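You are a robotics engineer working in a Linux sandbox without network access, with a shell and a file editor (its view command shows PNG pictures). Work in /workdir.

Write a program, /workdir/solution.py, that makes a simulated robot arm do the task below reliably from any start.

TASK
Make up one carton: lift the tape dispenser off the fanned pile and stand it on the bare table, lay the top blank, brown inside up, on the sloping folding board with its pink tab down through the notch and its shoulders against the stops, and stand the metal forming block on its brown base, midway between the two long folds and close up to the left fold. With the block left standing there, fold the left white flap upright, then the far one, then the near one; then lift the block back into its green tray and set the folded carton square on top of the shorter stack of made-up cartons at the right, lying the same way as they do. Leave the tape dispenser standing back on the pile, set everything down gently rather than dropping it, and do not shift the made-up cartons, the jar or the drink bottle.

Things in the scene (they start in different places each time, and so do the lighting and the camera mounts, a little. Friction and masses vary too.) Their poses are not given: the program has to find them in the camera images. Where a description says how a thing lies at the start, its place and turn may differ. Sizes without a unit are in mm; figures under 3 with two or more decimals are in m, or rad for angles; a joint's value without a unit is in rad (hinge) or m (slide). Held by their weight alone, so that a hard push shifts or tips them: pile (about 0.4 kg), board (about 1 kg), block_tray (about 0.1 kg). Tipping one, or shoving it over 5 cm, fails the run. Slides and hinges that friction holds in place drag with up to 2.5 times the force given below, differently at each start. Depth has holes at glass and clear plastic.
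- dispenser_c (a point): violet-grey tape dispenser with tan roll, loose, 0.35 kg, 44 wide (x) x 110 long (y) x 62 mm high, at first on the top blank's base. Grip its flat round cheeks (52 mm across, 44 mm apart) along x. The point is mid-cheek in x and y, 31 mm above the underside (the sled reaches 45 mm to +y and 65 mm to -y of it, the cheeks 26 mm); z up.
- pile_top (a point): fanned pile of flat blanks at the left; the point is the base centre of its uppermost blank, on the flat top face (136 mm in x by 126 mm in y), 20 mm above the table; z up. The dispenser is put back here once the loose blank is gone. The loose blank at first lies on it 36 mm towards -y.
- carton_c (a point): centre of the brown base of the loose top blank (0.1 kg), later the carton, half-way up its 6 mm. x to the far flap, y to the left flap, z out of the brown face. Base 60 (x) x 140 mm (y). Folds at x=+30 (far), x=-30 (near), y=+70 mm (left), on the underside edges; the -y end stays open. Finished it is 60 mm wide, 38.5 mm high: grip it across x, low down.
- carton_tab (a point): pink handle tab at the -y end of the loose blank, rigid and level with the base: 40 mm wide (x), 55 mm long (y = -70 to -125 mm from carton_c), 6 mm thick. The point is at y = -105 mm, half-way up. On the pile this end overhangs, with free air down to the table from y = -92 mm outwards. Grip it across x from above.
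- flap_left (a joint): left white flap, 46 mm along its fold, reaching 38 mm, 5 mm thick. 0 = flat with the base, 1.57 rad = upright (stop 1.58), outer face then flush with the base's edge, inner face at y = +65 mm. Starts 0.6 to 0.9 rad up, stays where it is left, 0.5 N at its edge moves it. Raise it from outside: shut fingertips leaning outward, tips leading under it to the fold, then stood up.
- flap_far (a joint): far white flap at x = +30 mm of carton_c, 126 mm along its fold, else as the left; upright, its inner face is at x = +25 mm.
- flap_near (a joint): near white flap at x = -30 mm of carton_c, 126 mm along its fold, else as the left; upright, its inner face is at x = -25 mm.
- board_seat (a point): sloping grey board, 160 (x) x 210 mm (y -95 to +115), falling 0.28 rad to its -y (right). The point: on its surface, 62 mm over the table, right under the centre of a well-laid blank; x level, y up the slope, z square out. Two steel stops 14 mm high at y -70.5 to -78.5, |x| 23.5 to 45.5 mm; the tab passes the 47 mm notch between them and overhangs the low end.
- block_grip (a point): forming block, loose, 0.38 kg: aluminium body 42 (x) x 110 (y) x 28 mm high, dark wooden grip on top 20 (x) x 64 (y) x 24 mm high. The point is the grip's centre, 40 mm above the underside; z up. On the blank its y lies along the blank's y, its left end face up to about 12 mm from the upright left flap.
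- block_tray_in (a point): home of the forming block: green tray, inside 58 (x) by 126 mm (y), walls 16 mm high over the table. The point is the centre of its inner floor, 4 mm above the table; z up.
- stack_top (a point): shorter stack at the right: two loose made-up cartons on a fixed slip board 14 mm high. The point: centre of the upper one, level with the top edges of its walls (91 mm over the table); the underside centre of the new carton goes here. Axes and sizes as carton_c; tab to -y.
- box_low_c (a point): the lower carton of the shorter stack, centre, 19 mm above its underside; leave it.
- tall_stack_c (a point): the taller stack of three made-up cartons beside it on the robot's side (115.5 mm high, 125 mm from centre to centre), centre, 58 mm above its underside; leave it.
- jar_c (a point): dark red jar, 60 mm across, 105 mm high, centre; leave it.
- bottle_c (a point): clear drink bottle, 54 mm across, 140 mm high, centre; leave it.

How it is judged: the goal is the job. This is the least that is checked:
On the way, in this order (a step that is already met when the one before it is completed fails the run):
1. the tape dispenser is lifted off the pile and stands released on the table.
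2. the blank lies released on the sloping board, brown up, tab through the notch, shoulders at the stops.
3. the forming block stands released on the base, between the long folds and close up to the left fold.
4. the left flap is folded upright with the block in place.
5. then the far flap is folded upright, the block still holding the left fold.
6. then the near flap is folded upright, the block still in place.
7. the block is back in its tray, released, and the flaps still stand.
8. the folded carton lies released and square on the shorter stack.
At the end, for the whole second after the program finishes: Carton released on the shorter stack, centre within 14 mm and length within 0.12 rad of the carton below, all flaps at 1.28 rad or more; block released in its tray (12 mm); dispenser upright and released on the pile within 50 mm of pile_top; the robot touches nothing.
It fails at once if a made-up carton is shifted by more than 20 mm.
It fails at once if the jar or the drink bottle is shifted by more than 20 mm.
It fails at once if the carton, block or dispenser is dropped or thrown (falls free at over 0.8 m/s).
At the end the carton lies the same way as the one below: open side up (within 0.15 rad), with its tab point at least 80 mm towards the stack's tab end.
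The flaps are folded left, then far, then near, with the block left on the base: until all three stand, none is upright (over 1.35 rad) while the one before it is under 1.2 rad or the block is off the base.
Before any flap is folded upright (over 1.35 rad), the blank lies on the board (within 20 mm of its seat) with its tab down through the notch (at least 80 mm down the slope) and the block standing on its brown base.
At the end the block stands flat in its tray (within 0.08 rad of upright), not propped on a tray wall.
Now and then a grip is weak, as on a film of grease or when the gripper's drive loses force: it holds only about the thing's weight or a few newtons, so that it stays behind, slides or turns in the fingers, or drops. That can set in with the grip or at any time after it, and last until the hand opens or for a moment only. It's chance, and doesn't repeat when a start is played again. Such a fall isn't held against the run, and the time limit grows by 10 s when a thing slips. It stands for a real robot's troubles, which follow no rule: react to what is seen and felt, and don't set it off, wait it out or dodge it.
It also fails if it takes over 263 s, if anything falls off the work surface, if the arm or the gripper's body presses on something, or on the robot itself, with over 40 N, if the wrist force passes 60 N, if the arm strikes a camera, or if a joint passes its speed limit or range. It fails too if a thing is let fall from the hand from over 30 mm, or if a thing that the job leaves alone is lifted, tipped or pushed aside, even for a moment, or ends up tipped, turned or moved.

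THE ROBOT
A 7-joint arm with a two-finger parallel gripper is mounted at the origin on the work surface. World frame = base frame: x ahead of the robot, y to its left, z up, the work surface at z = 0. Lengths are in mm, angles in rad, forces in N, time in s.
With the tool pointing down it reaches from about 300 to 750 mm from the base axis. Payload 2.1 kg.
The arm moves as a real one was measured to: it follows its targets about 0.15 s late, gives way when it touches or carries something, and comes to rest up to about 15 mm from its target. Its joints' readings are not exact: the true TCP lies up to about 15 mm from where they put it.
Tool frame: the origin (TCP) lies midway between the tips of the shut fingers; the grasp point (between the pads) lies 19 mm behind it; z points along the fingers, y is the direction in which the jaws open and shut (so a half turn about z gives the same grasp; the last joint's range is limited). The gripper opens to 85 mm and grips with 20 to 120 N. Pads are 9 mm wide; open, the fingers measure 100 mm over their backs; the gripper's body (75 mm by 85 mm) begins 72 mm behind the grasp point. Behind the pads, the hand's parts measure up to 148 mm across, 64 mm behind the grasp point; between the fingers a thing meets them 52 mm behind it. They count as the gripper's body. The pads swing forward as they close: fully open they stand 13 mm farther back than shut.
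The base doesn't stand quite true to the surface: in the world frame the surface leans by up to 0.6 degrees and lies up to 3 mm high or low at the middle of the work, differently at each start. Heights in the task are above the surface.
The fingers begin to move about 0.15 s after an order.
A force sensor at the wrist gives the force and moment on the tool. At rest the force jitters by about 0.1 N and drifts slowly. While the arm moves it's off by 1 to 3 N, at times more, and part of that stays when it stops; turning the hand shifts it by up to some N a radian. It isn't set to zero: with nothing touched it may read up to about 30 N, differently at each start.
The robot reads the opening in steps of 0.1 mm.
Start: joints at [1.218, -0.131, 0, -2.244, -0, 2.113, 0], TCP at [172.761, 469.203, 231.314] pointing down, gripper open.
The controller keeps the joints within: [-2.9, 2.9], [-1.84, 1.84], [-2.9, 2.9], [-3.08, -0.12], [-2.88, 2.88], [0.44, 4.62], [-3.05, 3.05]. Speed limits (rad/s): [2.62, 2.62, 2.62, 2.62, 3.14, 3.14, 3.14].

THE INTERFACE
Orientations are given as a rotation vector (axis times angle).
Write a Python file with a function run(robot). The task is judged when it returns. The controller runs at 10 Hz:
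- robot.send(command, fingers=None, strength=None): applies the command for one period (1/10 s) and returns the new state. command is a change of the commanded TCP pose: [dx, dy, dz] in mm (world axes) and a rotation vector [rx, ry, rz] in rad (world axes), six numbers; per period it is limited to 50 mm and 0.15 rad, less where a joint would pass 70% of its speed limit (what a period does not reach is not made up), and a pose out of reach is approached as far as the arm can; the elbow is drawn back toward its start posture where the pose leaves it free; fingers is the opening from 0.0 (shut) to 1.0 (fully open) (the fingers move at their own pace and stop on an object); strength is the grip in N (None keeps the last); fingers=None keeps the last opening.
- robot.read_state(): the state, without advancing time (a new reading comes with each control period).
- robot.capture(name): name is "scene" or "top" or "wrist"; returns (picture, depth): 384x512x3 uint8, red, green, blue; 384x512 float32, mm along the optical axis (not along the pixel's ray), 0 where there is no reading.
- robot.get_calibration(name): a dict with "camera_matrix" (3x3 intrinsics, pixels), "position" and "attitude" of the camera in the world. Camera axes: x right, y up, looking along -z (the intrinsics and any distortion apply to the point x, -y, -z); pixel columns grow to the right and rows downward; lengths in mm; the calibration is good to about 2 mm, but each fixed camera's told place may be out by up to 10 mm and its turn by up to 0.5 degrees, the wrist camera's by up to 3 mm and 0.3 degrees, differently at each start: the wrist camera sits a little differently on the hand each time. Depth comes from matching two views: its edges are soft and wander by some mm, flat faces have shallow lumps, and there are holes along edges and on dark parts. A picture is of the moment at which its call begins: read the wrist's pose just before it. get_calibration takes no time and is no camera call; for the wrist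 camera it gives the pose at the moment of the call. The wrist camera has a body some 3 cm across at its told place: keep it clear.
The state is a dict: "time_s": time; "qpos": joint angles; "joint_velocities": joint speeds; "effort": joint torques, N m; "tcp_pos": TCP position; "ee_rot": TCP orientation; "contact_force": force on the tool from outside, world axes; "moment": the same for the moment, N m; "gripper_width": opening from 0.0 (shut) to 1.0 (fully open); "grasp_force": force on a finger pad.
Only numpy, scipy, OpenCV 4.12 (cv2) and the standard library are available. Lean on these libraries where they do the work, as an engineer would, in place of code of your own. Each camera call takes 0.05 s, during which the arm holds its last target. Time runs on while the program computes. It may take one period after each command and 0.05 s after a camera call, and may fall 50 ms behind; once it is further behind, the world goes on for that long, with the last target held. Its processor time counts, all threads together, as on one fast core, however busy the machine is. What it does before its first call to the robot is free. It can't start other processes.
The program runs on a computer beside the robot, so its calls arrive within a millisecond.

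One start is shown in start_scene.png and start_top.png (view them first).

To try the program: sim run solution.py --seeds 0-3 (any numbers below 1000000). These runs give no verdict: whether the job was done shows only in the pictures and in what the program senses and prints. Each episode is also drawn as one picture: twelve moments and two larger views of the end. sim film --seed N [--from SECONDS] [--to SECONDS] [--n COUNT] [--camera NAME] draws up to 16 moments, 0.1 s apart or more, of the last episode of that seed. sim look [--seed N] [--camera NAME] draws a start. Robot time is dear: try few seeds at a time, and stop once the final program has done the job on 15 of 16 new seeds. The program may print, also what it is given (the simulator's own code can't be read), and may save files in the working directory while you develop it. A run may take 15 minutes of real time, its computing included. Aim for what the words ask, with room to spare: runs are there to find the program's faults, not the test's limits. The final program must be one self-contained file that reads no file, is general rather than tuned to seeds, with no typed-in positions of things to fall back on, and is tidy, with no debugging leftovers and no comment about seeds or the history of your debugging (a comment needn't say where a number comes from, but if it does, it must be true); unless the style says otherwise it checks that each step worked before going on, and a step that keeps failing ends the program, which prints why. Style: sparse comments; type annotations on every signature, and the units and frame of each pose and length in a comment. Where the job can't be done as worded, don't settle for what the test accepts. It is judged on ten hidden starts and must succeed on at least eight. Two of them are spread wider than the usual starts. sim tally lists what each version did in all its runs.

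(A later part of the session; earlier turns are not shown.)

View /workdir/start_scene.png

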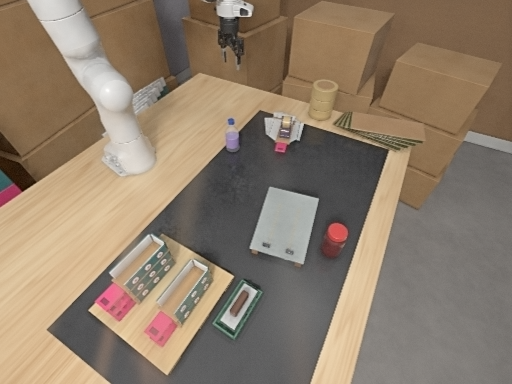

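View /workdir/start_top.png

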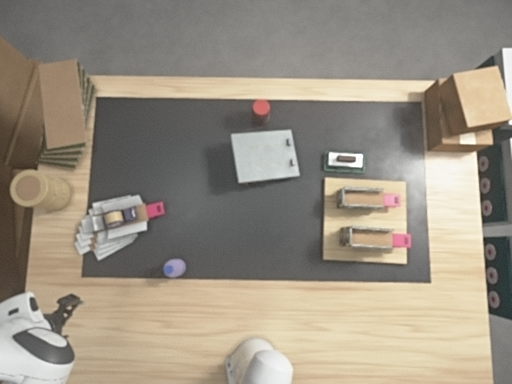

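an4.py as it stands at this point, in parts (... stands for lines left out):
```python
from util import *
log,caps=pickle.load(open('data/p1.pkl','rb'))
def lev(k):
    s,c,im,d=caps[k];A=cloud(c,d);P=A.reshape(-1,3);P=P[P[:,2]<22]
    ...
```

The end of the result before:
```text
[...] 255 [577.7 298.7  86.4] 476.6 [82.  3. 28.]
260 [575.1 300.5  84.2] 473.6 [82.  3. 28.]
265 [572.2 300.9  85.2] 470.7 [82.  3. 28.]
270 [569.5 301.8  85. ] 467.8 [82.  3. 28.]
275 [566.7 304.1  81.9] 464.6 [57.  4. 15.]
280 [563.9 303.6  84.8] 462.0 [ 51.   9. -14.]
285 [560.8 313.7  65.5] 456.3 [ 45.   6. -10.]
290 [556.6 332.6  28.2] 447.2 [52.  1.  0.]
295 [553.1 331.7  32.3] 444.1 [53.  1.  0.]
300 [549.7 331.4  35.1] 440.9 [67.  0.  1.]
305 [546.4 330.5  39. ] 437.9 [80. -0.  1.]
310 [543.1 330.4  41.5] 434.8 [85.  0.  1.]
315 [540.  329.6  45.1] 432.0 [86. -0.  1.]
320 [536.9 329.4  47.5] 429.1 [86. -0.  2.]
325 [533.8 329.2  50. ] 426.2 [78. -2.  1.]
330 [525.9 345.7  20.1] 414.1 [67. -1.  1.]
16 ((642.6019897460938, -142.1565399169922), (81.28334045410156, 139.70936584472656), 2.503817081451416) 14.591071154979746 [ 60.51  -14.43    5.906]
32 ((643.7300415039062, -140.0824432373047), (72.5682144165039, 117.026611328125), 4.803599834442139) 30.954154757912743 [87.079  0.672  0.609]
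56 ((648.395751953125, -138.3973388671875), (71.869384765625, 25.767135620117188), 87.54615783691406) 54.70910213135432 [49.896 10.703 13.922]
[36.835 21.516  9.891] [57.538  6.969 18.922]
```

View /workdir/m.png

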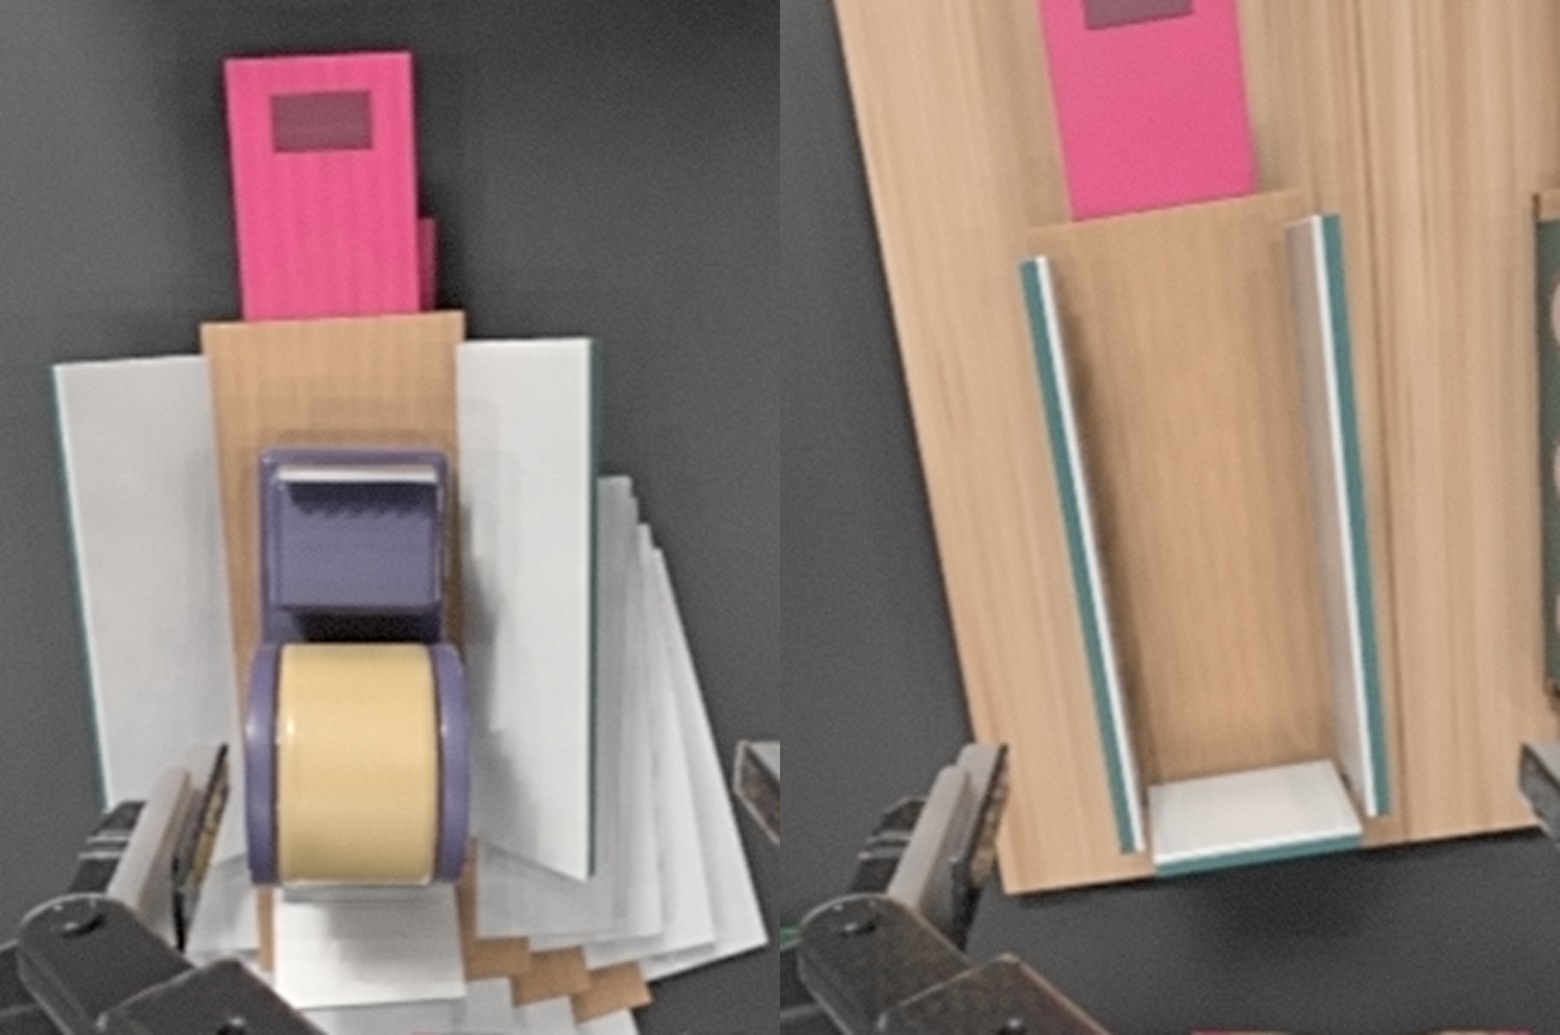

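```bash
cd /workdir; cat > solution.py <<'E'
"""Make up one carton.

Lengths are in mm, angles in rad, forces in N. A pose is a 4x4 matrix. "World" is the base frame as the
joint readings give it: each thing is measured with the wrist camera from close to where the hand will
work on it, so that the readings' error cancels.
"""
from dataclasses import dataclass
from typing import Any, Callable, Optional, Sequence

import cv2
import numpy as np
from scipy import ndimage
from scipy.spatial.transform import Rotation

Array = np.ndarray


class Failure(Exception):
    """A step that cannot be completed."""


class Slip(Exception):
    """The held thing has left its place in the fingers."""


# ---------------------------------------------------------------- geometry

def shift(x: float = 0.0, y: float = 0.0, z: float = 0.0) -> Array:
    # mm, along the axes of the frame it is applied to
    pose = np.eye(4)
    pose[:3, 3] = x, y, z
    return pose


def turn(x: float = 0.0, y: float = 0.0, z: float = 0.0) -> Array:
    # rotation vector, rad, about the axes of the frame it is applied to
    pose = np.eye(4)
    pose[:3, :3] = Rotation.from_rotvec([x, y, z]).as_matrix()
    return pose


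def inv(pose: Array) -> Array:
    return np.linalg.inv(pose)


def apply(pose: Array, points: Array) -> Array:
    # points, mm: from the pose's own frame to its parent frame
    return points @ pose[:3, :3].T + pose[:3, 3]


def gap(to: Array, start: Array) -> Array:
    # six numbers, mm and rad, in the parent frame of both poses
    return np.r_[to[:3, 3] - start[:3, 3], Rotation.from_matrix(to[:3, :3] @ start[:3, :3].T).as_rotvec()]


def nudged(pose: Array, change: Array) -> Array:
    # change: mm and rad, in the pose's parent frame
    moved = turn(*change[3:]) @ pose
    moved[:3, 3] = pose[:3, 3] + change[:3]
    return moved


def offset(pose: Array, frame: Array) -> Array:
    # six numbers, mm and rad, in `frame`
    return gap(inv(frame) @ pose, np.eye(4))


def posed(origin: Array, y: Array, z: Array) -> Array:
    # origin (mm) and axis directions in the world
    x = np.cross(y, z)
    axes = np.array([x, np.cross(z, x), z]).T
    pose = shift(*origin)
    pose[:3, :3] = axes / np.linalg.norm(axes, axis=0)
    return pose


def lattice(xs: Sequence[float], ys: Sequence[float], zs: Sequence[float]) -> Array:
    # points, mm, in the frame of the arguments
    return np.stack(np.meshgrid(xs, ys, zs), -1).reshape(-1, 3).astype(float)


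UP = np.array([0.0, 0.0, 1.0])
ACROSS_X = turn(z=np.pi / 2) @ turn(x=np.pi)  # tool in a thing's frame: pointing down, camera at -y
ACROSS_Y = turn(x=np.pi)                      # the same with the jaws along y, camera at -x


def levelled(pose: Array) -> Array:
    # world pose, mm, with its tilt removed
    return posed(pose[:3, 3], np.cross(UP, pose[:3, 0]), UP)


def azimuth(pose: Array) -> float:
    # rad about the base axis, world
    return float(np.arctan2(pose[1, 3], pose[0, 3]))


def twist(tool: Array) -> float:
    # rad that the last joint must turn from mid-range for this world pose
    return float((np.arctan2(tool[1, 0], tool[0, 0]) - azimuth(tool) + np.pi) % (2 * np.pi) - np.pi)


# ---------------------------------------------------------------- arm

# modified Denavit-Hartenberg rows: a (mm), d (mm), alpha (quarter turns)
LINKS = [(0, 333, 0), (0, 0, -1), (0, 316, 1), (82.5, 0, 1), (-82.5, 384, -1), (0, 0, 1), (88, 0, 1)]
LINK_POSES = [turn(x=alpha * np.pi / 2) @ shift(a, 0, d) for a, d, alpha in LINKS]
TOOL_LENGTH = 298.4                                           # mm along tool z, last joint to TCP
JOINT_STIFFNESS = np.diag([40.0, 30, 50, 25, 35, 25, 10])     # N m / rad
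TOOL_STIFFNESS = np.diag([300.0, 300, 300, 5, 5, 5])          # N / m and N m / rad, world
JOINT_FRICTION = np.array([0.2, 0.6, 0.1, 0.6, 0.6, 0.9, 0.28])  # N m
TO_MM = np.array([1000.0, 1000, 1000, 1, 1, 1])
FULL_OPENING = 85.0                                           # mm along tool y


def jacobian(joints: Array, tcp: Array) -> Array:
    # tcp: mm, world; result: m and rad (world) per rad
    frame, columns = np.eye(4), []
    for link, angle in zip(LINK_POSES, joints):
        frame = frame @ link @ turn(z=angle)
        columns.append(np.r_[np.cross(frame[:3, 2], tcp - frame[:3, 3]) / 1000, frame[:3, 2]])
    return np.array(columns).T


def reachable(tool: Array) -> bool:
    # tool: world pose; the elbow's range bounds the shoulder-to-wrist distance (mm)
    axis = tool[:3, 2]
    flange = tool[:3, 3] - TOOL_LENGTH * axis - LINKS[0][1] * UP
    along = flange @ axis
    across = np.linalg.norm(flange - along * axis) - LINKS[6][0]
    return bool(222 < np.hypot(along, across) < 705)


def pad_setback(opening: float) -> float:
    # mm along tool z by which the fingertips stand behind the TCP at this opening (mm)
    return float(56.9 - np.sqrt(57.15 ** 2 - (opening / 2 - 5.8) ** 2))


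class Arm:
    """Follows TCP poses (world, mm), making up for joint friction and sag."""

    def __init__(self, robot: Any) -> None:
        self.robot = robot
        self.state = robot.read_state()
        self.sent = self.pose                 # commanded pose, world
        self.targets = [self.pose] * 3        # the latest wanted poses, world
        self.trim = np.zeros(6)               # integrated error, mm and rad, world
        self.error = np.zeros(6)              # mm and rad, world
        self.rub = np.zeros(7)                # share of each joint's friction being offset
        self.load = 0.0                       # N carried
        self.held_width: Optional[float] = None  # mm along tool y

    @property
    def pose(self) -> Array:
        return shift(*self.state["tcp_pos"]) @ turn(*self.state["ee_rot"])

    @property
    def target(self) -> Array:
        return self.targets[-1]

    @property
    def opening(self) -> float:
        return self.state["gripper_width"] * FULL_OPENING

    def step(self, target: Array) -> None:
        motion = gap(target, self.target)
        jac = jacobian(self.state["qpos"], self.state["tcp_pos"])
        joint_motion = np.linalg.pinv(jac) @ ((motion + 0.2 * self.error) / TO_MM)
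        self.rub = np.clip(self.rub + joint_motion / 0.002, -1, 1)
        torque = JOINT_FRICTION * self.rub + jac[2] * self.load
        give = jac @ np.linalg.solve(JOINT_STIFFNESS + jac.T @ TOOL_STIFFNESS @ jac, torque) * TO_MM
        wanted = nudged(target, give + self.trim)
        self.state = self.robot.send(gap(wanted, self.sent))
        self.sent = wanted
        self.targets = self.targets[1:] + [target]
        late = 0.5 * (gap(self.targets[0], self.pose) + gap(self.targets[1], self.pose))
        recent = gap(target, self.targets[0])
        pace = np.linalg.norm(recent[:3]) + 200 * np.linalg.norm(recent[3:])  # mm in two periods
        self.error = late / (1 + (pace / 14) ** 2)
        limit = np.array([25, 25, 25, 0.1, 0.1, 0.1])
        self.trim = np.clip(self.trim + 0.25 * self.error, -limit, limit)
        if self.held_width is not None and self.opening < self.held_width - 6:
            raise Slip("it left the fingers")

    def move(self, poses: Sequence[Array], speed: float = 300.0, spin: float = 1.1) -> None:
        # through world poses with rounded corners; speed in mm/s, spin in rad/s
        knots = []
        for pose in [self.target, *poses]:
            _, pitch, roll = Rotation.from_matrix((pose @ ACROSS_Y)[:3, :3]).as_euler("ZYX")
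            knots.append(np.r_[pose[:3, 3], azimuth(pose) + twist(pose), pitch, roll])
        legs = np.diff(knots, axis=0)
        spans = np.maximum(np.linalg.norm(legs[:, :3] * [1, 1, 1.5], axis=1) / speed,
                           np.linalg.norm(legs[:, 3:] * [1, 1.5, 1.5], axis=1) / spin)
        times = np.r_[0, np.cumsum(spans + 1e-6)]
        ticks = np.arange(-3, np.ceil(times[-1] * 10) + 5) / 10
        window = np.array([1, 2, 3, 2, 1]) / 9
        path = [np.convolve(np.interp(ticks, times, column), window, "valid") for column in np.transpose(knots)]
        for row in np.transpose(path):
            self.step(shift(*row[:3]) @ turn(z=row[3]) @ turn(y=row[4]) @ turn(x=row[5]) @ ACROSS_Y)

    def settle(self, tolerance: float = 0.6) -> None:
        # tolerance: mm, world
        for count in range(14):
            self.step(self.target)
            miss = gap(self.target, self.pose)
            if count and np.linalg.norm(miss[:3]) < tolerance and np.linalg.norm(miss[3:]) < tolerance / 80:
                return

    def rest(self, periods: int) -> Array:
        # holds the command; returns the mean force, N, world
        forces = []
        for _ in range(periods):
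            self.state = self.robot.send(np.zeros(6))
            forces.append(self.state["contact_force"])
        return np.mean(forces, axis=0)

    def feel(self, direction: Array, distance: float, speed: float, force: float, free: Array) -> bool:
        """Advance (mm, mm/s, world) until the force against the motion has risen by `force` over `free`."""
        start = self.target
        for travelled in np.linspace(0, distance, max(int(distance / speed * 10), 1) + 1)[1:]:
            self.step(shift(*direction * travelled) @ start)
            if (free - self.state["contact_force"]) @ direction > force:
                lead = gap(self.target, self.pose)[:3] @ direction
                self.targets = [shift(*-direction * lead) @ self.target] * 3
                self.trim[:3] += direction * max(lead - 0.15 * speed, 0)
                self.step(self.target)
                return True
        return False

    def fingers(self, opening: float, strength: float = 40.0, wait: bool = True) -> None:
        # opening: mm along tool y
        for count in range(15 if wait else 1):
            before = self.opening
            self.state = self.robot.send(np.zeros(6), opening / FULL_OPENING, strength)
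            if count >= 3 and abs(self.opening - before) < 0.15:
                return


# ---------------------------------------------------------------- vision

LIGHT, RED, YELLOW, HEIGHT = range(4)  # what drops across an edge: a Lab channel or the surface


class View:
    """One colour and depth picture; its points are in mm, world."""

    def __init__(self, picture: Array, depth: Array, matrix: Array, camera: Array) -> None:
        self.matrix, self.camera = matrix, camera @ turn(x=np.pi)
        depth = np.where(depth > 0, depth, cv2.medianBlur(depth, 5))
        self.depth = np.where(depth > 0, depth, np.nan)
        rows, columns = np.indices(depth.shape)
        rays = np.dstack([columns, rows, np.ones_like(rows)]) @ np.linalg.inv(matrix).T
        self.points = apply(self.camera, rays * self.depth[..., None]).astype(np.float32)
        self.height = self.points[..., 2] - self.table_level()  # mm over the table
        colour = picture.astype(np.float32) / 255
        floor = colour[::4, ::4][np.abs(self.height[::4, ::4]) < 5]
        grey = floor[np.ptp(floor, axis=1) < 0.2 * floor.max(axis=1, initial=0)]
        if len(grey) > 300:
            colour *= grey.mean() / grey.mean(axis=0)
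        self.lab = cv2.cvtColor(colour, cv2.COLOR_RGB2Lab)

    def table_level(self) -> Array:
        # world z (mm) of the table under each pixel
        points = self.points[::5, ::5].reshape(-1, 3)
        points = points[np.abs(points[:, 2]) < 30]
        if len(points) < 100:
            return np.zeros_like(self.depth)
        terms = np.c_[points[:, :2], np.ones(len(points))]
        on = np.abs(points[:, 2] - np.percentile(points[:, 2], 15)) < 6
        for _ in range(5):
            plane = np.linalg.lstsq(terms[on], points[on, 2], rcond=None)[0]
            on = np.abs(terms @ plane - points[:, 2]) < 4
        return self.points[..., :2] @ plane[:2] + plane[2]

    def sample(self, pose: Array, points: Array) -> tuple[Array, Array, Array]:
        """Along the rays to `points` (mm, frame `pose`): the point seen, its colour, and how much nearer it is."""
        local = apply(inv(self.camera) @ pose, points)
        pixels = (local @ self.matrix.T)[..., :2] / np.maximum(local[..., 2:], 1)
        pixels = pixels.astype(np.float32).reshape(len(points), -1, 2)
        seen, lab = (cv2.remap(image, pixels, None, cv2.INTER_LINEAR, borderValue=(np.nan,) * 3).reshape(points.shape)
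                     for image in (self.points, self.lab))
        return apply(inv(pose), seen), lab, local[..., 2] - apply(inv(self.camera), seen)[..., 2]

    def patches(self, mask: Array, widths: tuple[float, float], lengths: tuple[float, float]) -> list[Array]:
        """World poses (y lengthwise, z square out) of the mask's patches whose size (mm) is in range."""
        mask = cv2.morphologyEx((mask & np.isfinite(self.depth)).astype(np.uint8), cv2.MORPH_OPEN, np.ones((3, 3)))
        count, labels, stats, _ = cv2.connectedComponentsWithStats(mask, connectivity=4)
        found = []
        for label in range(1, count):
            if stats[label, cv2.CC_STAT_AREA] < 40:
                continue
            points = core = self.points[labels == label]
            for _ in range(3):
                axes = np.linalg.eigh(np.cov(core.T))[1]
                away = np.abs((points - np.median(core, axis=0)) @ axes[:, 0])
                core = points[away <= np.percentile(away, 70)]
            flat = (points[away < 30] - core.mean(axis=0)) @ axes[:, 1:]
            corners = cv2.boxPoints(cv2.minAreaRect(flat.astype(np.float32))) @ axes[:, 1:].T + core.mean(axis=0)
            short, long = sorted(np.diff(corners[:3], axis=0), key=np.linalg.norm)
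            if widths[0] < np.linalg.norm(short) < widths[1] and lengths[0] < np.linalg.norm(long) < lengths[1]:
                found.append(posed(corners.mean(axis=0), long * np.copysign(1, long[1]),
                                   axes[:, 0] * np.copysign(1, axes[2, 0])))
        return found


@dataclass
class Shape:
    """Rows of point (mm) and outward normal in a thing's frame; edge rows end with their channel."""
    faces: Array
    edges: Array


def face(x0: float, x1: float, y0: float, y1: float, z: float, pitch: float = 4.0) -> Array:
    # mm, thing's frame
    points = lattice(np.linspace(x0, x1, int((x1 - x0) / pitch) + 2), np.linspace(y0, y1, int((y1 - y0) / pitch) + 2), [z])
    return np.c_[points, np.tile(UP, (len(points), 1))]


def side(x: float, y0: float, y1: float, z: float, channel: int) -> Array:
    # an edge along y, facing away from x = 0; mm, thing's frame
    return np.array([[x, y, z, np.sign(x), 0, 0, channel] for y in np.arange(y0, y1 + 0.1, 2.5)])


def end(y: float, x0: float, x1: float, z: float, channel: int, facing: int) -> Array:
    # an edge along x, facing +y or -y; mm, thing's frame
    return np.array([[x, y, z, 0, facing, 0, channel] for x in np.arange(x0, x1 + 0.1, 2.5)])


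def outline(half: float, y0: float, y1: float, z: float, channel: int) -> Array:
    # mm, thing's frame
    return np.vstack([side(-half, y0 + 4, y1 - 4, z, channel), side(half, y0 + 4, y1 - 4, z, channel),
                      end(y0, 4 - half, half - 4, z, channel, -1), end(y1, 4 - half, half - 4, z, channel, 1)])


def carton_shape(angles: Sequence[float]) -> Shape:
    # angles of the left, far and near flap; mm, frame of carton_c
    left, far, near = (min((6 * np.cos(angle) - 5) / max(np.sin(angle), 0.1), 0) for angle in angles)
    edges = [outline(20, -125, -70, 3, RED), end(70 + left, -18, 18, 3, YELLOW, 1),
             side(30 + far, -58, 58, 3, YELLOW), side(-30 - near, -58, 58, 3, YELLOW)]
    return Shape(np.vstack([face(-15, 15, -120, -72, 3), face(-19, 19, -66, 58, 3, 5)]), np.vstack(edges))


def made_up_shape() -> Shape:
    # mm, frame of carton_c; the walls' top edges are white inside and green outside
    edges = [outline(20, -125, -70, 3, RED), end(67, -18, 18, 35, LIGHT, 1),
             side(27, -58, 58, 35, LIGHT), side(-27, -58, 58, 35, LIGHT)]
    return Shape(carton_shape([1.57] * 3).faces, np.vstack(edges))


def dispenser_shape() -> Shape:
    # mm, frame of dispenser_c: the roll and the cutter's tower
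    roll = [[x, 25.5 * np.sin(a), 4.5 + 25.5 * np.cos(a), 0, np.sin(a), np.cos(a)]
            for x in np.linspace(-12, 12, 7) for a in np.linspace(-0.9, 0.6, 14)]
    edges = [side(x, -8, 8, 29.5, YELLOW) for x in (-15.5, 15.5)] + [side(x, -54, -38, 1, HEIGHT) for x in (-19, 19)]
    return Shape(np.vstack([roll, face(-13, 13, -53, -38, 1, 3)]), np.vstack(edges * 2))


# mm, in the frames of board_seat, block_grip and block_tray_in
BOARD = Shape(face(-72, 72, -62, 107, 0, 10), outline(80, -95, 115, 0, HEIGHT))
BLOCK = Shape(np.vstack([face(-5, 5, -26, 26, 12), face(-16, 16, -50, -39, -12), face(-16, 16, 41, 50, -12)]),
              np.vstack([outline(21, -55, 55, -12, HEIGHT), outline(10, -32, 32, 12, HEIGHT)]))
TRAY = Shape(np.vstack([face(-31.2, -30.8, -60, 60, 12), face(30.8, 31.2, -60, 60, 12)]), outline(33, -67, 67, 12, HEIGHT))

# how far a fit may be expected to move from its guess: mm and rad, thing's frame
FREE = np.array([30, 30, 30, 0.3, 0.3, 0.3])
FLAT = np.array([10, 10, 10, 1e-4, 1e-4, 0.1])
KNOWN = np.array([0.5, 0.5, 0.5, 0.001, 0.001, 0.002])
IN_HAND = np.array([0.3, 5, 10, 0.3, 0.001, 0.002])


def edge_offsets(view: View, edges: Array, pose: Array, reach: float) -> tuple[Array, Array]:
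    """How far outward (mm, thing's frame, up to `reach`) each edge point is seen, and which are in sight."""
    steps = np.arange(-reach, reach + 0.1, 0.5)
    seen, lab, nearer = view.sample(pose, edges[:, None, :3] + steps[:, None] * edges[:, None, 3:6])
    level = 4 * np.clip(seen[..., 2] - edges[:, 2:3], -8, -2)
    rows = np.arange(len(edges))
    profile = np.dstack([lab, level])[rows, :, edges[:, 6].astype(int)]
    drop = ndimage.gaussian_filter1d(np.nan_to_num(-np.gradient(profile, 0.5, axis=1)), 1.2, axis=1)
    best = drop.argmax(axis=1)
    peak = drop[rows, best]
    weight = np.maximum(drop - 0.4 * peak[:, None], 0) * (np.abs(steps - steps[best, None]) < 2.1) + 1e-9
    visible = nearer[:, len(steps) // 2] < 4 + reach
    return np.where(visible & (peak > 2.5), weight @ steps / weight.sum(axis=1), np.nan), visible


def fit(view: View, shape: Shape, guess: Array, spread: Array = FREE) -> tuple[Array, float]:
    """Refine a world pose (mm) against a view; also returns the share of the shape that agrees."""
    pose = guess
    rows = np.vstack([shape.faces, shape.edges[:, :6]])
    slopes = np.c_[rows[:, 3:], np.cross(rows[:, :3], rows[:, 3:])]
    for reach in (14, 12, 9, 6, 4, 3, 3, 3) if spread[1] > 1 else (5, 4, 3, 3):
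        seen, _, nearer = view.sample(pose, shape.faces[:, :3])
        rise = np.sum((seen - shape.faces[:, :3]) * shape.faces[:, 3:], axis=1)
        outward, visible = edge_offsets(view, shape.edges, pose, reach)
        misses = np.nan_to_num(np.r_[rise, outward], nan=reach)
        weighted = slopes.T * np.maximum(1 - (misses / reach) ** 2, 0) ** 2
        change = np.linalg.solve(weighted @ slopes + np.diag(spread ** -2.0),
                                 weighted @ misses + offset(guess, pose) / spread ** 2)
        pose = pose @ shift(*change[:3]) @ turn(*change[3:])
    on_faces = np.sum(np.abs(rise) < 2.5) / max(np.sum(nearer < 10), 0.15 * len(rise))
    on_edges = np.sum(np.abs(outward) < 2) / max(visible.sum(), 0.15 * len(outward))
    return pose, float(min(on_faces, on_edges))


def spot_cartons(view: View) -> list[Array]:
    # rough world poses of carton_c, mm, from pink tabs and the brown base level with them
    red, yellow = view.lab[..., RED], view.lab[..., YELLOW]
    brown = view.points[(yellow > 10) & (yellow > red) & (view.height > 3)]
    found = []
    for tab in view.patches((red > 20) & (np.abs(yellow) < 0.3 * red) & (view.height > -5), (28, 75), (35, 90)):
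        near = apply(inv(tab), brown)
        near = near[(np.abs(near[:, 2]) < 8) & (np.linalg.norm(near, axis=1) < 65)]
        if len(near) > 15:
            found.append(posed(tab[:3, 3], tab[:3, :3] @ near.mean(axis=0), tab[:3, 2]) @ shift(0, 97.5, -3))
    return found


def spot_dispensers(view: View) -> list[Array]:
    # rough world poses of dispenser_c, mm, from the tan roll and the violet body around it
    red, yellow = view.lab[..., RED], view.lab[..., YELLOW]
    violet = view.points[(yellow < -6) & (red > 2) & (red < 20)]
    found = []
    for roll in view.patches((yellow > 15) & (red < 0.3 * yellow) & (view.height > 38), (22, 48), (28, 65)):
        near = violet - roll[:3, 3]
        span = np.linalg.norm(near[:, :2], axis=1)
        tower = near[(span > 36) & (span < 65) & (np.abs(near[:, 2] + 20) < 14)]
        if len(tower) > 30:
            found.append(posed(roll[:3, 3] - 19 * roll[:3, 2] - 4.5 * UP, -tower.mean(axis=0), UP))
    return found


def spot_blocks(view: View) -> list[Array]:
    # rough world poses of block_grip, mm, from the wooden grip
    red, yellow = view.lab[..., RED], view.lab[..., YELLOW]
    height = np.nan_to_num(view.height).astype(np.float32)
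    proud = cv2.morphologyEx(height, cv2.MORPH_TOPHAT, np.ones((45, 45))) > 14
    wood = (red > 4) & (yellow > 0.6 * red) & (yellow < 2.2 * red) & proud & (height > 35)
    return [grip @ shift(z=-11) for grip in view.patches(wood, (12, 34), (50, 80))]


def spot_boards(view: View) -> list[Array]:
    # rough world poses of board_seat, mm
    slope = np.hypot(*(cv2.Sobel(view.height, cv2.CV_64F, dx, 1 - dx, ksize=5) / 128 for dx in (0, 1)))
    smooth = ~(slope * view.matrix[0, 0] / view.depth > 1.5)
    grey = (np.hypot(view.lab[..., RED], view.lab[..., YELLOW]) < 14).astype(np.uint8)
    grey = cv2.morphologyEx(grey, cv2.MORPH_CLOSE, np.ones((5, 5))) > 0
    plates = view.patches(grey & smooth & (view.height > 27) & (view.height < 105), (135, 190), (185, 245))
    return [plate @ shift(y=-10) for plate in plates if 0.18 < np.arccos(plate[2, 2]) < 0.38]


# fold lines in the frame of carton_c, mm: x outward, y along the fold, z up from the underside
FLAPS = ("left", "far", "near")
FOLDS = (shift(0, 70, -3) @ turn(z=np.pi / 2), shift(30, 0, -3), shift(-30, 0, -3) @ turn(z=np.pi))
FLAP_SPANS = (46.0, 126.0, 126.0)  # mm along the fold
FLAP_REACH = 38.0                  # mm from the fold


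def flap_angle(view: View, carton: Array, flap: int) -> Optional[float]:
    """The angle (rad) at which the flap best explains the depth; carton: world pose, mm."""
    points = apply(inv(carton @ FOLDS[flap]), view.points.reshape(-1, 3))
    out, along, up = points.T
    radius = np.hypot(out, up)
    points = points[(np.abs(along) < FLAP_SPANS[flap] / 2 - 5) & (radius > 24) & (radius < 43) & (out > -6.5) & (up > 3)]
    if len(points) < 25:
        return None
    points = points[::len(points) // 800 + 1]
    angles = np.arange(0, 1.63, 0.01)[:, None]
    lengthwise = points[:, 0] * np.cos(angles) + points[:, 2] * np.sin(angles) - FLAP_REACH
    crosswise = np.abs(points[:, 2] * np.cos(angles) - points[:, 0] * np.sin(angles) - 2.5) - 2.5
    return float(angles[np.exp(-np.maximum(lengthwise, crosswise) ** 2 / 3).sum(axis=1).argmax(), 0])


class Relief:
    """Heights (mm over the table) on a grid over the world's x and y."""
    CELL = 5.0                          # mm
    CORNER = np.array([0.0, -750.0])    # mm, world
    SIZE = (190, 300)

    def __init__(self, view: View) -> None:
        height = cv2.medianBlur(np.nan_to_num(view.height).astype(np.float32), 3)
        keep = (np.abs(view.height - height) < 15) & (height > -15) & (height < 190)
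        self.heights = np.zeros(self.SIZE, np.float32)
        np.maximum.at(self.heights, self.cells(view.points[keep]), height[keep])
        table = np.zeros(self.SIZE, bool)
        table[self.cells(view.points[keep & (height < 6)])] = True
        self.bare = ndimage.binary_closing(table) & (self.heights < 8)
        # of the clear bottle only the cap gives depth, so tall things are widened
        tall = ndimage.maximum_filter(np.where(self.heights > 132, self.heights, 0), 7)
        self.heights = np.maximum(self.heights, tall)

    def cells(self, points: Array) -> tuple[Array, Array]:
        # points: mm, world
        index = np.clip(((points[..., :2] - self.CORNER) / self.CELL).astype(int), 0, np.array(self.SIZE) - 1)
        return index[..., 0], index[..., 1]

    def add(self, points: Array, height: float) -> None:
        # points: mm, world; height: mm over the table
        np.maximum.at(self.heights, self.cells(points), height)

    def shortfall(self, points: Array) -> float:
        # mm by which world points must rise to be over everything within 25 mm of them
        return float(np.max(ndimage.maximum_filter(self.heights, 11)[self.cells(points)] - points[:, 2]))

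    def free_spot(self, near: Array) -> Array:
        # a bare place (x, y: mm, world) with room for the hand, close to `near`
        room = ndimage.distance_transform_edt(self.bare) * self.CELL
        headroom = ndimage.distance_transform_edt(self.heights < 70) * self.CELL
        places = (np.moveaxis(np.indices(self.SIZE), 0, -1) + 0.5) * self.CELL + self.CORNER
        radius = np.linalg.norm(places, axis=2)
        cost = np.linalg.norm(places - near[:2], axis=2) + 10 * (np.maximum(95 - room, 0) + np.maximum(135 - headroom, 0))
        cost[(radius < 380) | (radius > 700) | (places[..., 0] < 280) | (room < 70)] = np.inf
        if np.isinf(cost.min()):
            raise Failure("no bare place on the table for the dispenser")
        return places[np.unravel_index(cost.argmin(), cost.shape)]


# ---------------------------------------------------------------- the job

@dataclass
class Thing:
    name: str
    shape: Shape
    spot: Callable[[View], list[Array]]
    viewpoint: Array  # tool pose for a look, mm, thing's frame
    pose: Array       # where it was last known to be, mm, world


@dataclass
class Grip:
    tips: Array      # fingertips' pose, mm, thing's frame
    width: float     # mm along tool y, closed on the thing
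    opening: float   # mm along tool y, to approach and let go
    strength: float  # N
    weight: float    # N
    underside: Array  # points, mm, thing's frame

    @property
    def tool(self) -> Array:
        # TCP pose, mm, thing's frame
        return self.tips @ shift(z=pad_setback(self.width))


BY_CHEEKS = Grip(shift(0, -3, -11) @ ACROSS_X, 44, 60, 80, 3.4, lattice([-22, 22], np.linspace(-65, 45, 5), [-31]))
BY_TAB = Grip(shift(0, -108, -7) @ turn(x=-0.14) @ ACROSS_X, 40, 58, 110, 1.0,
              lattice([-60, -20, 20, 60], np.linspace(-125, 100, 7), [-8]))
BY_HANDLE = Grip(shift(0, 0, -7) @ ACROSS_X, 20, 35, 80, 3.7, lattice([-21, 21], np.linspace(-55, 55, 5), [-40]))
BY_WALLS = Grip(shift(0, -6, -0.5) @ ACROSS_X, 60, 78, 40, 1.0, lattice([-30, 0, 30], np.linspace(-125, 70, 7), [-3]))

# the hand's outermost points, mm, tool frame: fingertips, knuckles, body, camera
HAND = np.vstack([lattice([0], [-50, 0, 50], [0]), lattice([-20, 20], [-74, -40, 40, 74], [-60]),
                  lattice([-38, 38], [-40, 0, 40], [-90]), [[-88, 18, -155]]])
GOOD_FIT = 0.55
TRIES = 5
UPRIGHT = 1.47  # rad


class Job:
    def __init__(self, robot: Any) -> None:
        self.robot = robot
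        self.arm = Arm(robot)
        self.mount = np.eye(4)  # correction of the wrist camera's told pose, mm, tool frame
        self.angles = [0.75] * 3
        self.calibrate()
        self.survey()

    def say(self, text: str) -> None:
        print(f"{self.arm.state['time_s']:6.1f} s  {text}")

    # -- looking

    def view(self, name: str = "wrist") -> View:
        self.arm.state = self.robot.read_state()
        told = self.robot.get_calibration(name)
        camera = shift(*told["position"]) @ turn(*told["attitude"])
        if name == "wrist":
            camera = self.arm.pose @ self.mount @ inv(self.arm.pose) @ camera
        return View(*self.robot.capture(name), np.asarray(told["camera_matrix"]), camera)

    def calibrate(self) -> None:
        """Find how the wrist camera sits from where it sees the open hand."""
        view = self.view()
        self.floor = float(np.nanmedian(view.points[..., 2] - view.height))  # the table's world z, mm
        x, y, z = apply(inv(self.arm.pose), view.points.reshape(-1, 3)).T    # mm, tool frame
        pads = [(np.abs(x) < 15) & (np.abs(sign * y - 47) < 12) & (np.abs(z + 37) < 11) for sign in (-1, 1)]
        palm = (np.abs(y) < 15) & (z < -50)
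        if min(part.sum() for part in (*pads, palm)) < 50:
            raise Failure("the wrist camera does not see the fingers")
        seen = [np.mean([np.percentile(x[pad], 15) for pad in pads]),
                (np.percentile(y[pads[0]], 88) + np.percentile(y[pads[1]], 12)) / 2, np.percentile(z[palm], 90)]
        self.mount = shift(*np.clip(np.array([-7.3, 0, -95.0]) - seen, -3.5, 3.5))

    def survey(self) -> None:
        """Rough world poses (mm) of everything, from the top camera."""
        view = self.view("top")
        self.relief = Relief(view)
        level = view.points[..., 2] - view.height
        rise = shift(z=self.floor - float(np.nanmedian(level)))

        def single(name: str, poses: list[Array], height: float) -> Array:
            # the pose within reach that is nearest to this height, mm over the table
            poses = [rise @ pose for pose in poses if pose[0, 3] > 200 and np.hypot(*pose[:2, 3]) < 820]
            misses = [abs(pose[2, 3] - self.floor - height) for pose in poses]
            if not poses or min(misses) > 16:
                raise Failure(f"the top camera does not show the {name}")
            return poses[int(np.argmin(misses))]

        cartons = [levelled(pose @ shift(y=-97.5)) @ shift(y=97.5) for pose in spot_cartons(view)]
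        low = view.patches((view.height > 23) & (view.height < 130), (32, 68), (98, 128))
        blank = single("loose blank", cartons, 23)
        over_carton = shift(-18, 12, 115) @ ACROSS_X
        self.carton = Thing("carton", carton_shape(self.angles), self.spot_loose_cartons, over_carton, blank)
        self.stack = Thing("shorter stack", made_up_shape(), spot_cartons, over_carton, single("shorter stack", cartons, 55))
        self.dispenser = Thing("dispenser", dispenser_shape(), spot_dispensers, shift(-18, 10, 80) @ ACROSS_X,
                               blank @ shift(z=34))
        self.board = Thing("board", BOARD, spot_boards, shift(-18, 30, 150) @ ACROSS_X, single("board", spot_boards(view), 62))
        self.block = Thing("block", BLOCK, spot_blocks, shift(-18, 35, 70) @ ACROSS_X,
                           levelled(single("block", low, 38)) @ shift(z=6))

    def spot_loose_cartons(self, view: View) -> list[Array]:
        # world poses, mm, leaving out the cartons of both stacks
        found = []
        for pose in spot_cartons(view):
            x, y, z = offset(pose @ shift(y=-97.5), self.stack.pose)[:3]  # the tab, mm, stack's frame
            if abs(y + 97.5) > 50 or not (abs(x) < 25 and z < 15 or abs(x + 125) < 35 and z < 55):
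                found.append(pose)
        return found

    def match(self, thing: Thing, view: View, within: float) -> bool:
        """Update the thing's pose if the view shows it within this distance (mm, world) of its last one."""
        guesses = [pose for pose in thing.spot(view) if np.linalg.norm(gap(pose, thing.pose)[:3]) < within]
        fits = [fit(view, thing.shape, guess) for guess in [*guesses, thing.pose]]
        pose, score = fits[int(np.argmax([score for _, score in fits]))]
        if score > GOOD_FIT:
            thing.pose = pose
        return score > GOOD_FIT

    def look(self, thing: Thing, extra: Array) -> View:
        # extra: change of the viewpoint, mm, world
        frame = thing.pose if thing.pose[2, 2] > 0.93 else levelled(thing.pose)
        if abs(twist(frame @ thing.viewpoint)) > 2.8:
            frame = frame @ turn(z=np.pi)
        self.arm.fingers(FULL_OPENING, wait=False)
        self.travel(extra @ frame @ thing.viewpoint)
        self.arm.rest(3)
        return self.view()

    def find(self, thing: Thing) -> View:
        """Measure the thing from close by, searching around if it is not where it was."""
        for x, y in ((0, 0), (0, 120), (0, -120), (-100, 0)):  # mm, world
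            before = thing.pose
            view = self.look(thing, np.eye(4))
            if self.match(thing, view, 70):
                moved = gap(thing.pose, before)
                if np.linalg.norm(moved[:3]) < 35 and np.linalg.norm(moved[3:]) < 0.35:
                    return view
            else:
                self.match(thing, self.look(thing, shift(x, y, 110)), 400)
        raise Failure(f"cannot find the {thing.name} lying the right way up")

    def inspect_flaps(self, view: View) -> None:
        for flap in range(3):
            angle = flap_angle(view, self.carton.pose, flap)
            if angle is not None:
                self.angles[flap] = angle
        self.carton.shape = carton_shape(self.angles)

    # -- moving things

    def travel(self, goal: Array, cargo: Optional[Array] = None) -> None:
        """Go to a world pose (mm) over whatever is on the way; cargo: points, mm, tool frame."""
        start = self.arm.target
        way = gap(goal, start)
        if np.linalg.norm(way[:2]) < 60 and np.linalg.norm(way[3:]) < 0.5:
            self.arm.move([goal], 200)
            return
        body = HAND if cargo is None else np.vstack([HAND, cargo])
        way[2] = 0
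        swept = np.vstack([apply(nudged(start, way * share), body) for share in np.linspace(0, 1, 30)])
        height = start[2, 3] + self.relief.shortfall(swept) + self.floor + 20
        corners = [shift(z=max(height - pose[2, 3], 0)) @ pose for pose in (start, goal)]
        self.arm.move([*corners, goal], 330 if cargo is None else 250)

    def in_hand(self, thing: Thing, grip: Grip, held: Array, view: View) -> Array:
        """The thing's pose (mm, tool frame) as seen now; `held` is what it was."""
        pivot = shift(*grip.tips[:3, 3] + 7 * UP)
        for swing in (0, -0.2, 0.2, -0.4, 0.4, -0.6, 0.6, -0.8, 0.8):
            pose, score = fit(view, thing.shape, self.arm.pose @ held @ pivot @ turn(x=swing) @ inv(pivot), IN_HAND)
            if score > GOOD_FIT:
                return inv(self.arm.pose) @ pose
        raise Slip("it is not seen in the fingers")

    def let_go(self, grip: Grip) -> None:
        arm = self.arm
        arm.held_width = None
        arm.fingers(grip.opening)
        arm.load, arm.trim = 0.0, np.zeros(6) if arm.load else arm.trim
        arm.move([arm.target @ shift(z=-50)], 120)

    def pick(self, thing: Thing, grip: Grip, goal: Array) -> Optional[Array]:
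        """Grip and lift the thing; returns its pose (mm, tool frame), or None if it did not come along."""
        arm = self.arm
        tools = [grip.tool, grip.tool @ turn(z=np.pi)]
        twists = [max(abs(twist(thing.pose @ tool)), abs(twist(goal @ tool)), 2.8) for tool in tools]
        tool = tools[int(np.argmin(twists))]
        grasp = thing.pose @ tool
        arm.fingers(grip.opening, wait=False)
        self.travel(grasp @ shift(z=-50))
        arm.settle(1.0)
        blocked = arm.feel(grasp[:3, 2], 50, 45, 9, arm.rest(1))
        if blocked and offset(arm.pose, grasp)[2] < -6:
            self.say(f"the fingers met something on the way to the {thing.name}")
            self.let_go(grip)
            return None
        arm.settle()
        arm.fingers(0, grip.strength)
        try:
            if abs(arm.opening - grip.width) > 5:
                raise Slip(f"the fingers closed to {arm.opening:.0f} mm")
            arm.held_width, arm.load = arm.opening, grip.weight
            arm.move([shift(*thing.pose[:3, 2] * 20) @ grasp], 70)
            arm.settle(2.0)
            held = self.in_hand(thing, grip, inv(tool), self.view())
            moved = offset(inv(held), tool)
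            if np.linalg.norm(moved[:3]) > 5 or np.linalg.norm(moved[3:]) > 0.08:
                raise Slip("it moved in the fingers")
            return held
        except Slip as slip:
            self.say(f"poor grip on the {thing.name}: {slip}")
            arm.held_width = None
            if arm.opening > grip.width - 5:
                drop = gap(grasp, arm.target)[:3]
                arm.feel(-thing.pose[:3, 2], float(np.linalg.norm(drop)), 20, grip.weight + 3, arm.rest(1))
            self.let_go(grip)
            return None

    def put(self, thing: Thing, grip: Grip, held: Array, goal: Callable[[Optional[View]], Array],
            hover: float, slide: float) -> None:
        """Set the held thing down from `hover` mm over its goal, then slide it `slide` mm along the goal's -y."""
        arm = self.arm
        try:
            self.travel(goal(None) @ shift(0, slide, hover) @ inv(held), apply(held, grip.underside))
            arm.settle(1.0)
            free = arm.rest(2)
            view = self.view()
            held = self.in_hand(thing, grip, held, view)
            place = goal(view)
            arm.move([place @ shift(0, slide, hover) @ inv(held)], 60, 0.5)
            press = grip.weight + 2.0
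            if not arm.feel(-place[:3, 2], hover - 5, 35, press + 2, free):
                arm.settle()
                arm.feel(-place[:3, 2], 18, 9, press, free)
            if slide:
                arm.feel(-place[:3, 1], slide + 1, 8, 5, arm.rest(1))
            arm.rest(1)
        except Slip as slip:
            self.say(f"lost the {thing.name}: {slip}")
        thing.pose = arm.pose @ held
        self.let_go(grip)

    def transfer(self, thing: Thing, grip: Grip, goal: Callable[[Optional[View]], Array], limits: Sequence[float],
                 hover: float, slide: float = 0.0) -> View:
        """Move a thing that was just measured until it is seen within `limits` (mm, rad, goal's frame) of its goal.

        `goal` gives the wanted world pose (mm), brought up to date from a view if there is one.
        """
        for _ in range(TRIES):
            held = self.pick(thing, grip, goal(None))
            if held is not None:
                self.put(thing, grip, held, goal, hover, slide)
            view = self.find(thing)
            miss = offset(thing.pose, goal(view))
            if np.all(np.abs(miss) < limits):
                self.say(f"{thing.name} set down {np.linalg.norm(miss[:2]):.1f} mm from its place")
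                return view
        raise Failure(f"the {thing.name} is not in its place after {TRIES} tries")

    @staticmethod
    def fixed(pose: Array) -> Callable[[Optional[View]], Array]:
        # a goal at a world pose, mm
        def goal(view: Optional[View]) -> Array:
            return pose
        return goal

    @staticmethod
    def upon(support: Thing, place: Array) -> Callable[[Optional[View]], Array]:
        # a goal at `place`, mm, in the support's frame
        def goal(view: Optional[View]) -> Array:
            if view is not None:
                pose, score = fit(view, support.shape, support.pose, KNOWN)
                if score > GOOD_FIT:
                    support.pose = pose
            return support.pose @ place
        return goal

    # -- folding

    def pusher(self, flap: int, angle: float, lean: float, back: float = 0.0) -> Array:
        """World pose (mm) of the shut fingers, leaning outward, `back` mm outside the edge of the flap at `angle`."""
        out, up = FLAP_REACH * np.cos(angle) + back, FLAP_REACH * np.sin(angle)  # mm, fold's frame
        overlap = min(17 - 4 * angle, (up - 3 - 9 * np.sin(lean)) / np.cos(lean))  # mm of finger under the edge
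        hand = inv(FOLDS[flap]) @ (ACROSS_Y if flap else ACROSS_X)
        hand[:3, 3] = 4.5, 0, -overlap
        return self.carton.pose @ FOLDS[flap] @ shift(out, 0, up) @ turn(y=lean) @ hand

    def fold(self, flap: int) -> None:
        arm = self.arm
        arm.fingers(0, wait=False)
        for attempt in range(TRIES):
            start, finish = self.angles[flap], 1.56 + 0.03 * attempt
            lean = 0.3 if flap else 0.45
            while lean > 0 and not reachable(self.pusher(flap, start, lean, 8)):
                lean -= 0.05
            above = shift(*self.carton.pose[:3, 2] * 65)
            entry = self.pusher(flap, start, lean, 8)
            arm.move([above @ entry], 250)
            arm.move([shift(*self.carton.pose[:3, 2] * 10) @ entry], 120)
            arm.settle(1.5)
            arm.feel(-self.carton.pose[:3, 2], 10, 20, 5, arm.rest(1))
            arm.move([self.pusher(flap, start + (finish - start) * share, lean - (lean + 0.03) * share ** 1.5)
                      for share in np.linspace(0, 1, 8)], 20, 0.3)
            arm.settle()
            clear = self.pusher(flap, finish, -0.03, 7)
            arm.move([clear], 40)
            lookout = shift(50, 0, 100) @ ACROSS_Y if flap else shift(-18, 50, 120) @ ACROSS_X
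            arm.move([above @ clear, self.carton.pose @ lookout], 220)
            arm.rest(3)
            view = self.view()
            self.match(self.carton, view, 30)
            self.inspect_flaps(view)
            self.say(f"{FLAPS[flap]} flap at {self.angles[flap]:.2f} rad")
            if self.angles[flap] > UPRIGHT:
                return
        raise Failure(f"the {FLAPS[flap]} flap will not stand upright")

    # -- the steps

    def do(self) -> None:
        self.find(self.carton)
        pile = self.carton.pose @ shift(0, 36, -3)  # pile_top, mm, world
        parking = pile @ shift(z=11)                # dispenser_c on the table, mm, world
        parking[:2, 3] = self.relief.free_spot(pile[:3, 3]) + 10 * pile[:2, 1]
        self.find(self.dispenser)
        self.transfer(self.dispenser, BY_CHEEKS, self.fixed(parking), (30, 30, 10, 0.12, 0.12, 4), 20)
        self.relief.add(apply(self.dispenser.pose, BY_CHEEKS.underside), 62)

        self.find(self.board)
        self.inspect_flaps(self.find(self.carton))
        view = self.transfer(self.carton, BY_TAB, self.upon(self.board, shift(0, -0.5, 3)), (4.5, 3, 2.5, 0.04, 0.04, 0.05), 25, 4)
        self.inspect_flaps(view)
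        self.relief.add(apply(self.carton.pose, BY_TAB.underside), 120)

        view = self.find(self.block)
        tray, score = fit(view, TRAY, self.block.pose @ shift(z=-40), FLAT)  # block_tray_in, mm, world
        home = tray @ shift(z=40) if score > GOOD_FIT else self.block.pose
        self.transfer(self.block, BY_HANDLE, self.upon(self.carton, shift(0, 5, 43)), (2.5, 4, 3, 0.05, 0.06, 0.03), 35)

        for flap in range(3):
            self.fold(flap)

        self.find(self.block)
        self.transfer(self.block, BY_HANDLE, self.fixed(home), (8, 8, 4, 0.05, 0.06, 0.12), 25)

        self.find(self.stack)
        self.inspect_flaps(self.find(self.carton))
        view = self.transfer(self.carton, BY_WALLS, self.fixed(self.stack.pose @ shift(z=38.5)), (5, 7, 4, 0.06, 0.08, 0.06), 20)
        self.inspect_flaps(view)
        self.relief.add(apply(self.carton.pose, BY_WALLS.underside), 130)

        self.find(self.dispenser)
        self.transfer(self.dispenser, BY_CHEEKS, self.fixed(pile @ shift(0, 5, 31)), (25, 25, 6, 0.1, 0.1, 4), 20)
        self.say("done")


def run(robot: Any) -> None:
    cv2.setNumThreads(1)
    try:
        Job(robot).do()
    except Failure as failure:
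        print(f"Stopped: {failure}")
E
cat > t1.py <<'E'
from util import *
import solution as S,time
class R:
    def __init__(s,d): s.d=d
    def read_state(s): return s.d['state']
    def get_calibration(s,n): return s.d[n][0]
    def capture(s,n): return s.d[n][1:]
f=lambda T:S.gap(T,np.eye(4)).round(3)
for k in range(7,-1,-1):
    t=time.time()
    try: j=S.Job(R(pickle.load(open(f'data/s{k}.pkl','rb'))))
    except S.Failure as e: print(k,e);continue
    print(k,round(time.time()-t,2),j.floor,j.mount[:3,3],j.relief.free_spot(j.carton.pose[:3,3]))
    for t in (j.carton,j.stack,j.board,j.block): print('  ',t.name,f(t.pose))
log,caps=pickle.load(open('data/p1.pkl','rb'))
for k,t in ((1,j.carton),(2,j.carton),(10,j.carton),(1,j.dispenser),(2,j.dispenser),(10,j.dispenser),(3,j.board),(4,j.board),(9,j.board),(6,j.stack),(7,j.stack),(5,j.block)):
    s,c,im,d=caps[k];t0=time.time();v=S.View(im,d,c['camera_matrix'],pose(c['position'],c['attitude']))
    for g in t.spot(v)+[t.pose]:
        p,sc=S.fit(v,t.shape,g);print(k,t.name,f(g),f(p),round(sc,2),[S.flap_angle(v,p,i) for i in range(3)] if t in(j.carton,) or t is j.stack else '') if 0 else print(k,t.name,f(g),f(p),round(sc,2),[S.flap_angle(v,p,i) for i in range(3)] if t is j.carton or t is j.stack else '')
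    print(round(time.time()-t0,2))
p,sc=S.fit(v,S.TRAY,p@S.shift(z=-40),S.FLAT);print(f(p),sc)
E
python3 t1.py
```

```text
7 0.28 9.788201199587746 [ 0.116 -0.439 -0.213] [392.5 387.5]
   carton [559.973 356.431  31.848   0.      0.     -0.005]
   shorter stack [ 528.08  -354.188   60.557    0.       0.      -0.063]
   board [567.96   57.447  72.337   0.279  -0.007   0.056]
   block [ 597.774 -142.211   46.409    0.       0.       0.03 ]
6 the top camera does not show the loose blank
5 0.16 8.974299977887938 [ 2.663  1.028 -0.933] [592.5 362.5]
   carton [442.139 434.7    34.357   0.      0.     -0.162]
   shorter stack [ 512.888 -332.922   58.479    0.       0.       0.104]
   board [591.833  92.806  71.333   0.282   0.022   0.064]
   block [ 629.682 -117.016   46.753    0.       0.       0.157]
4 the top camera does not show the loose blank
3 the top camera does not show the loose blank
2 0.15 8.429613947091127 [-1.731  0.678 -1.344] [662.5 197.5]
   carton [533.355 328.916  32.59    0.      0.     -0.167]
   shorter stack [ 518.83  -381.642   58.252    0.       0.      -0.086]
   board [478.275 -44.401  70.126   0.287  -0.005  -0.045]
   block [ 683.648 -234.358   45.532    0.       0.       0.15 ]
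1 the top camera does not show the loose blank
0 0.15 13.636763297859833 [-1.188  1.263 -0.305] [407.5 377.5]
   carton [569.548 283.47   35.657   0.      0.     -0.152]
   shorter stack [ 528.7   -346.286   64.996    0.       0.       0.112]
   board [511.314 -48.061  75.066   0.286  -0.004  -0.095]
   block [ 644.808 -142.396   49.432    0.       0.       0.105]
1 carton [580.08  279.571  37.898   0.015  -0.031  -0.267] [578.335 282.933  37.274   0.008  -0.023  -0.226] 0.66 [0.86, 0.61, 0.84]
1 carton [569.548 283.47   35.657   0.      0.     -0.152] [578.33  282.931  37.269   0.008  -0.023  -0.226] 0.66 [0.86, 0.61, 0.84]
0.17
2 carton [578.587 280.538  37.477   0.013  -0.031  -0.266] [577.31  284.174  37.225   0.012  -0.019  -0.227] 0.82 [0.85, 0.62, 0.8300000000000001]
2 carton [569.548 283.47   35.657   0.      0.     -0.152] [577.31  284.174  37.225   0.012  -0.019  -0.227] 0.82 [0.85, 0.62, 0.8300000000000001]
0.13
10 carton [574.279 270.421  36.941   0.012  -0.011  -0.216] [577.247 277.559  36.352   0.002  -0.018  -0.236] 0.9 [0.85, 0.64, 0.81]
10 carton [569.548 283.47   35.657   0.      0.     -0.152] [577.248 277.566  36.344   0.002  -0.018  -0.236] 0.9 [0.85, 0.64, 0.81]
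0.12
1 dispenser [583.025 303.943  75.869   0.      0.     -0.254] [583.641 306.494  71.868   0.019  -0.014  -0.315] 0.75 
1 dispenser [569.548 283.47   69.657   0.      0.     -0.152] [583.638 306.512  71.878   0.019  -0.013  -0.317] 0.75 
0.05
2 dispenser [581.821 305.274  76.024   0.      0.     -0.253] [582.753 307.44   71.844   0.022  -0.027  -0.298] 0.86 
2 dispenser [569.548 283.47   69.657   0.      0.     -0.152] [582.466 307.464  71.808   0.02   -0.018  -0.312] 0.75 
0.05
10 dispenser [582.017 299.801  75.731   0.      0.     -0.302] [582.364 301.579  71.028   0.016  -0.014  -0.286] 0.79 
10 dispenser [569.548 283.47   69.657   0.      0.     -0.152] [582.097 301.664  71.012   0.018  -0.006  -0.311] 0.75 
0.05
3 board [514.323 -50.111  73.068   0.28   -0.025  -0.039] [514.635 -49.825  73.141   0.28   -0.025  -0.039] 0.79 
3 board [511.314 -48.061  75.066   0.286  -0.004  -0.095] [514.619 -49.818  73.142   0.28   -0.025  -0.039] 0.79 
0.1
4 board [509.521 -46.123  73.815   0.28   -0.025  -0.031] [512.826 -47.919  73.191   0.28   -0.023  -0.043] 0.88 
4 board [511.314 -48.061  75.066   0.286  -0.004  -0.095] [512.843 -47.919  73.191   0.28   -0.023  -0.043] 0.88 
0.11
9 board [513.839 -53.899  73.699   0.274  -0.019  -0.034] [514.554 -54.767  73.244   0.274  -0.018  -0.04 ] 0.79 
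9 board [511.314 -48.061  75.066   0.286  -0.004  -0.095] [514.526 -54.757  73.247   0.274  -0.018  -0.04 ] 0.79 
0.1
6 shorter stack [ 348.451 -389.71   110.028   -0.291    1.578    0.982] [ 380.499 -347.725   74.641   -0.036    0.912    0.458] 0.22 [None, 0.25, 1.55]
6 shorter stack [ 526.581 -353.571   66.204   -0.007   -0.021    0.1  ] [ 524.991 -351.462   65.978   -0.012   -0.009    0.135] 1.0 [1.57, 1.56, 1.57]
6 shorter stack [ 528.7   -346.286   64.996    0.       0.       0.112] [ 524.991 -351.461   65.978   -0.012   -0.009    0.135] 1.0 [1.57, 1.56, 1.57]
0.22
7 shorter stack [ 526.074 -344.419   65.776   -0.009   -0.024    0.098] [ 525.364 -350.764   65.921   -0.01    -0.012    0.135] 1.0 [1.57, 1.56, 1.57]
7 shorter stack [ 399.214 -368.58   121.147    0.271    1.52     0.63 ] [ 390.519 -362.561  107.516    0.189    1.135    0.584] 0.26 [1.53, 1.41, 1.54]
7 shorter stack [ 528.7   -346.286   64.996    0.       0.       0.112] [ 525.364 -350.764   65.921   -0.01    -0.012    0.135] 1.0 [1.57, 1.56, 1.57]
0.19
5 block [ 646.47  -142.533   56.674   -0.002   -0.043    0.14 ] [ 647.058 -143.159   55.891   -0.005   -0.017    0.138] 0.98 
5 block [ 644.808 -142.396   49.432    0.       0.       0.105] [ 647.058 -143.158   55.89    -0.005   -0.017    0.138] 0.98 
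0.06
[ 646.707 -144.073   15.669   -0.005   -0.017    0.107] 1.0
```

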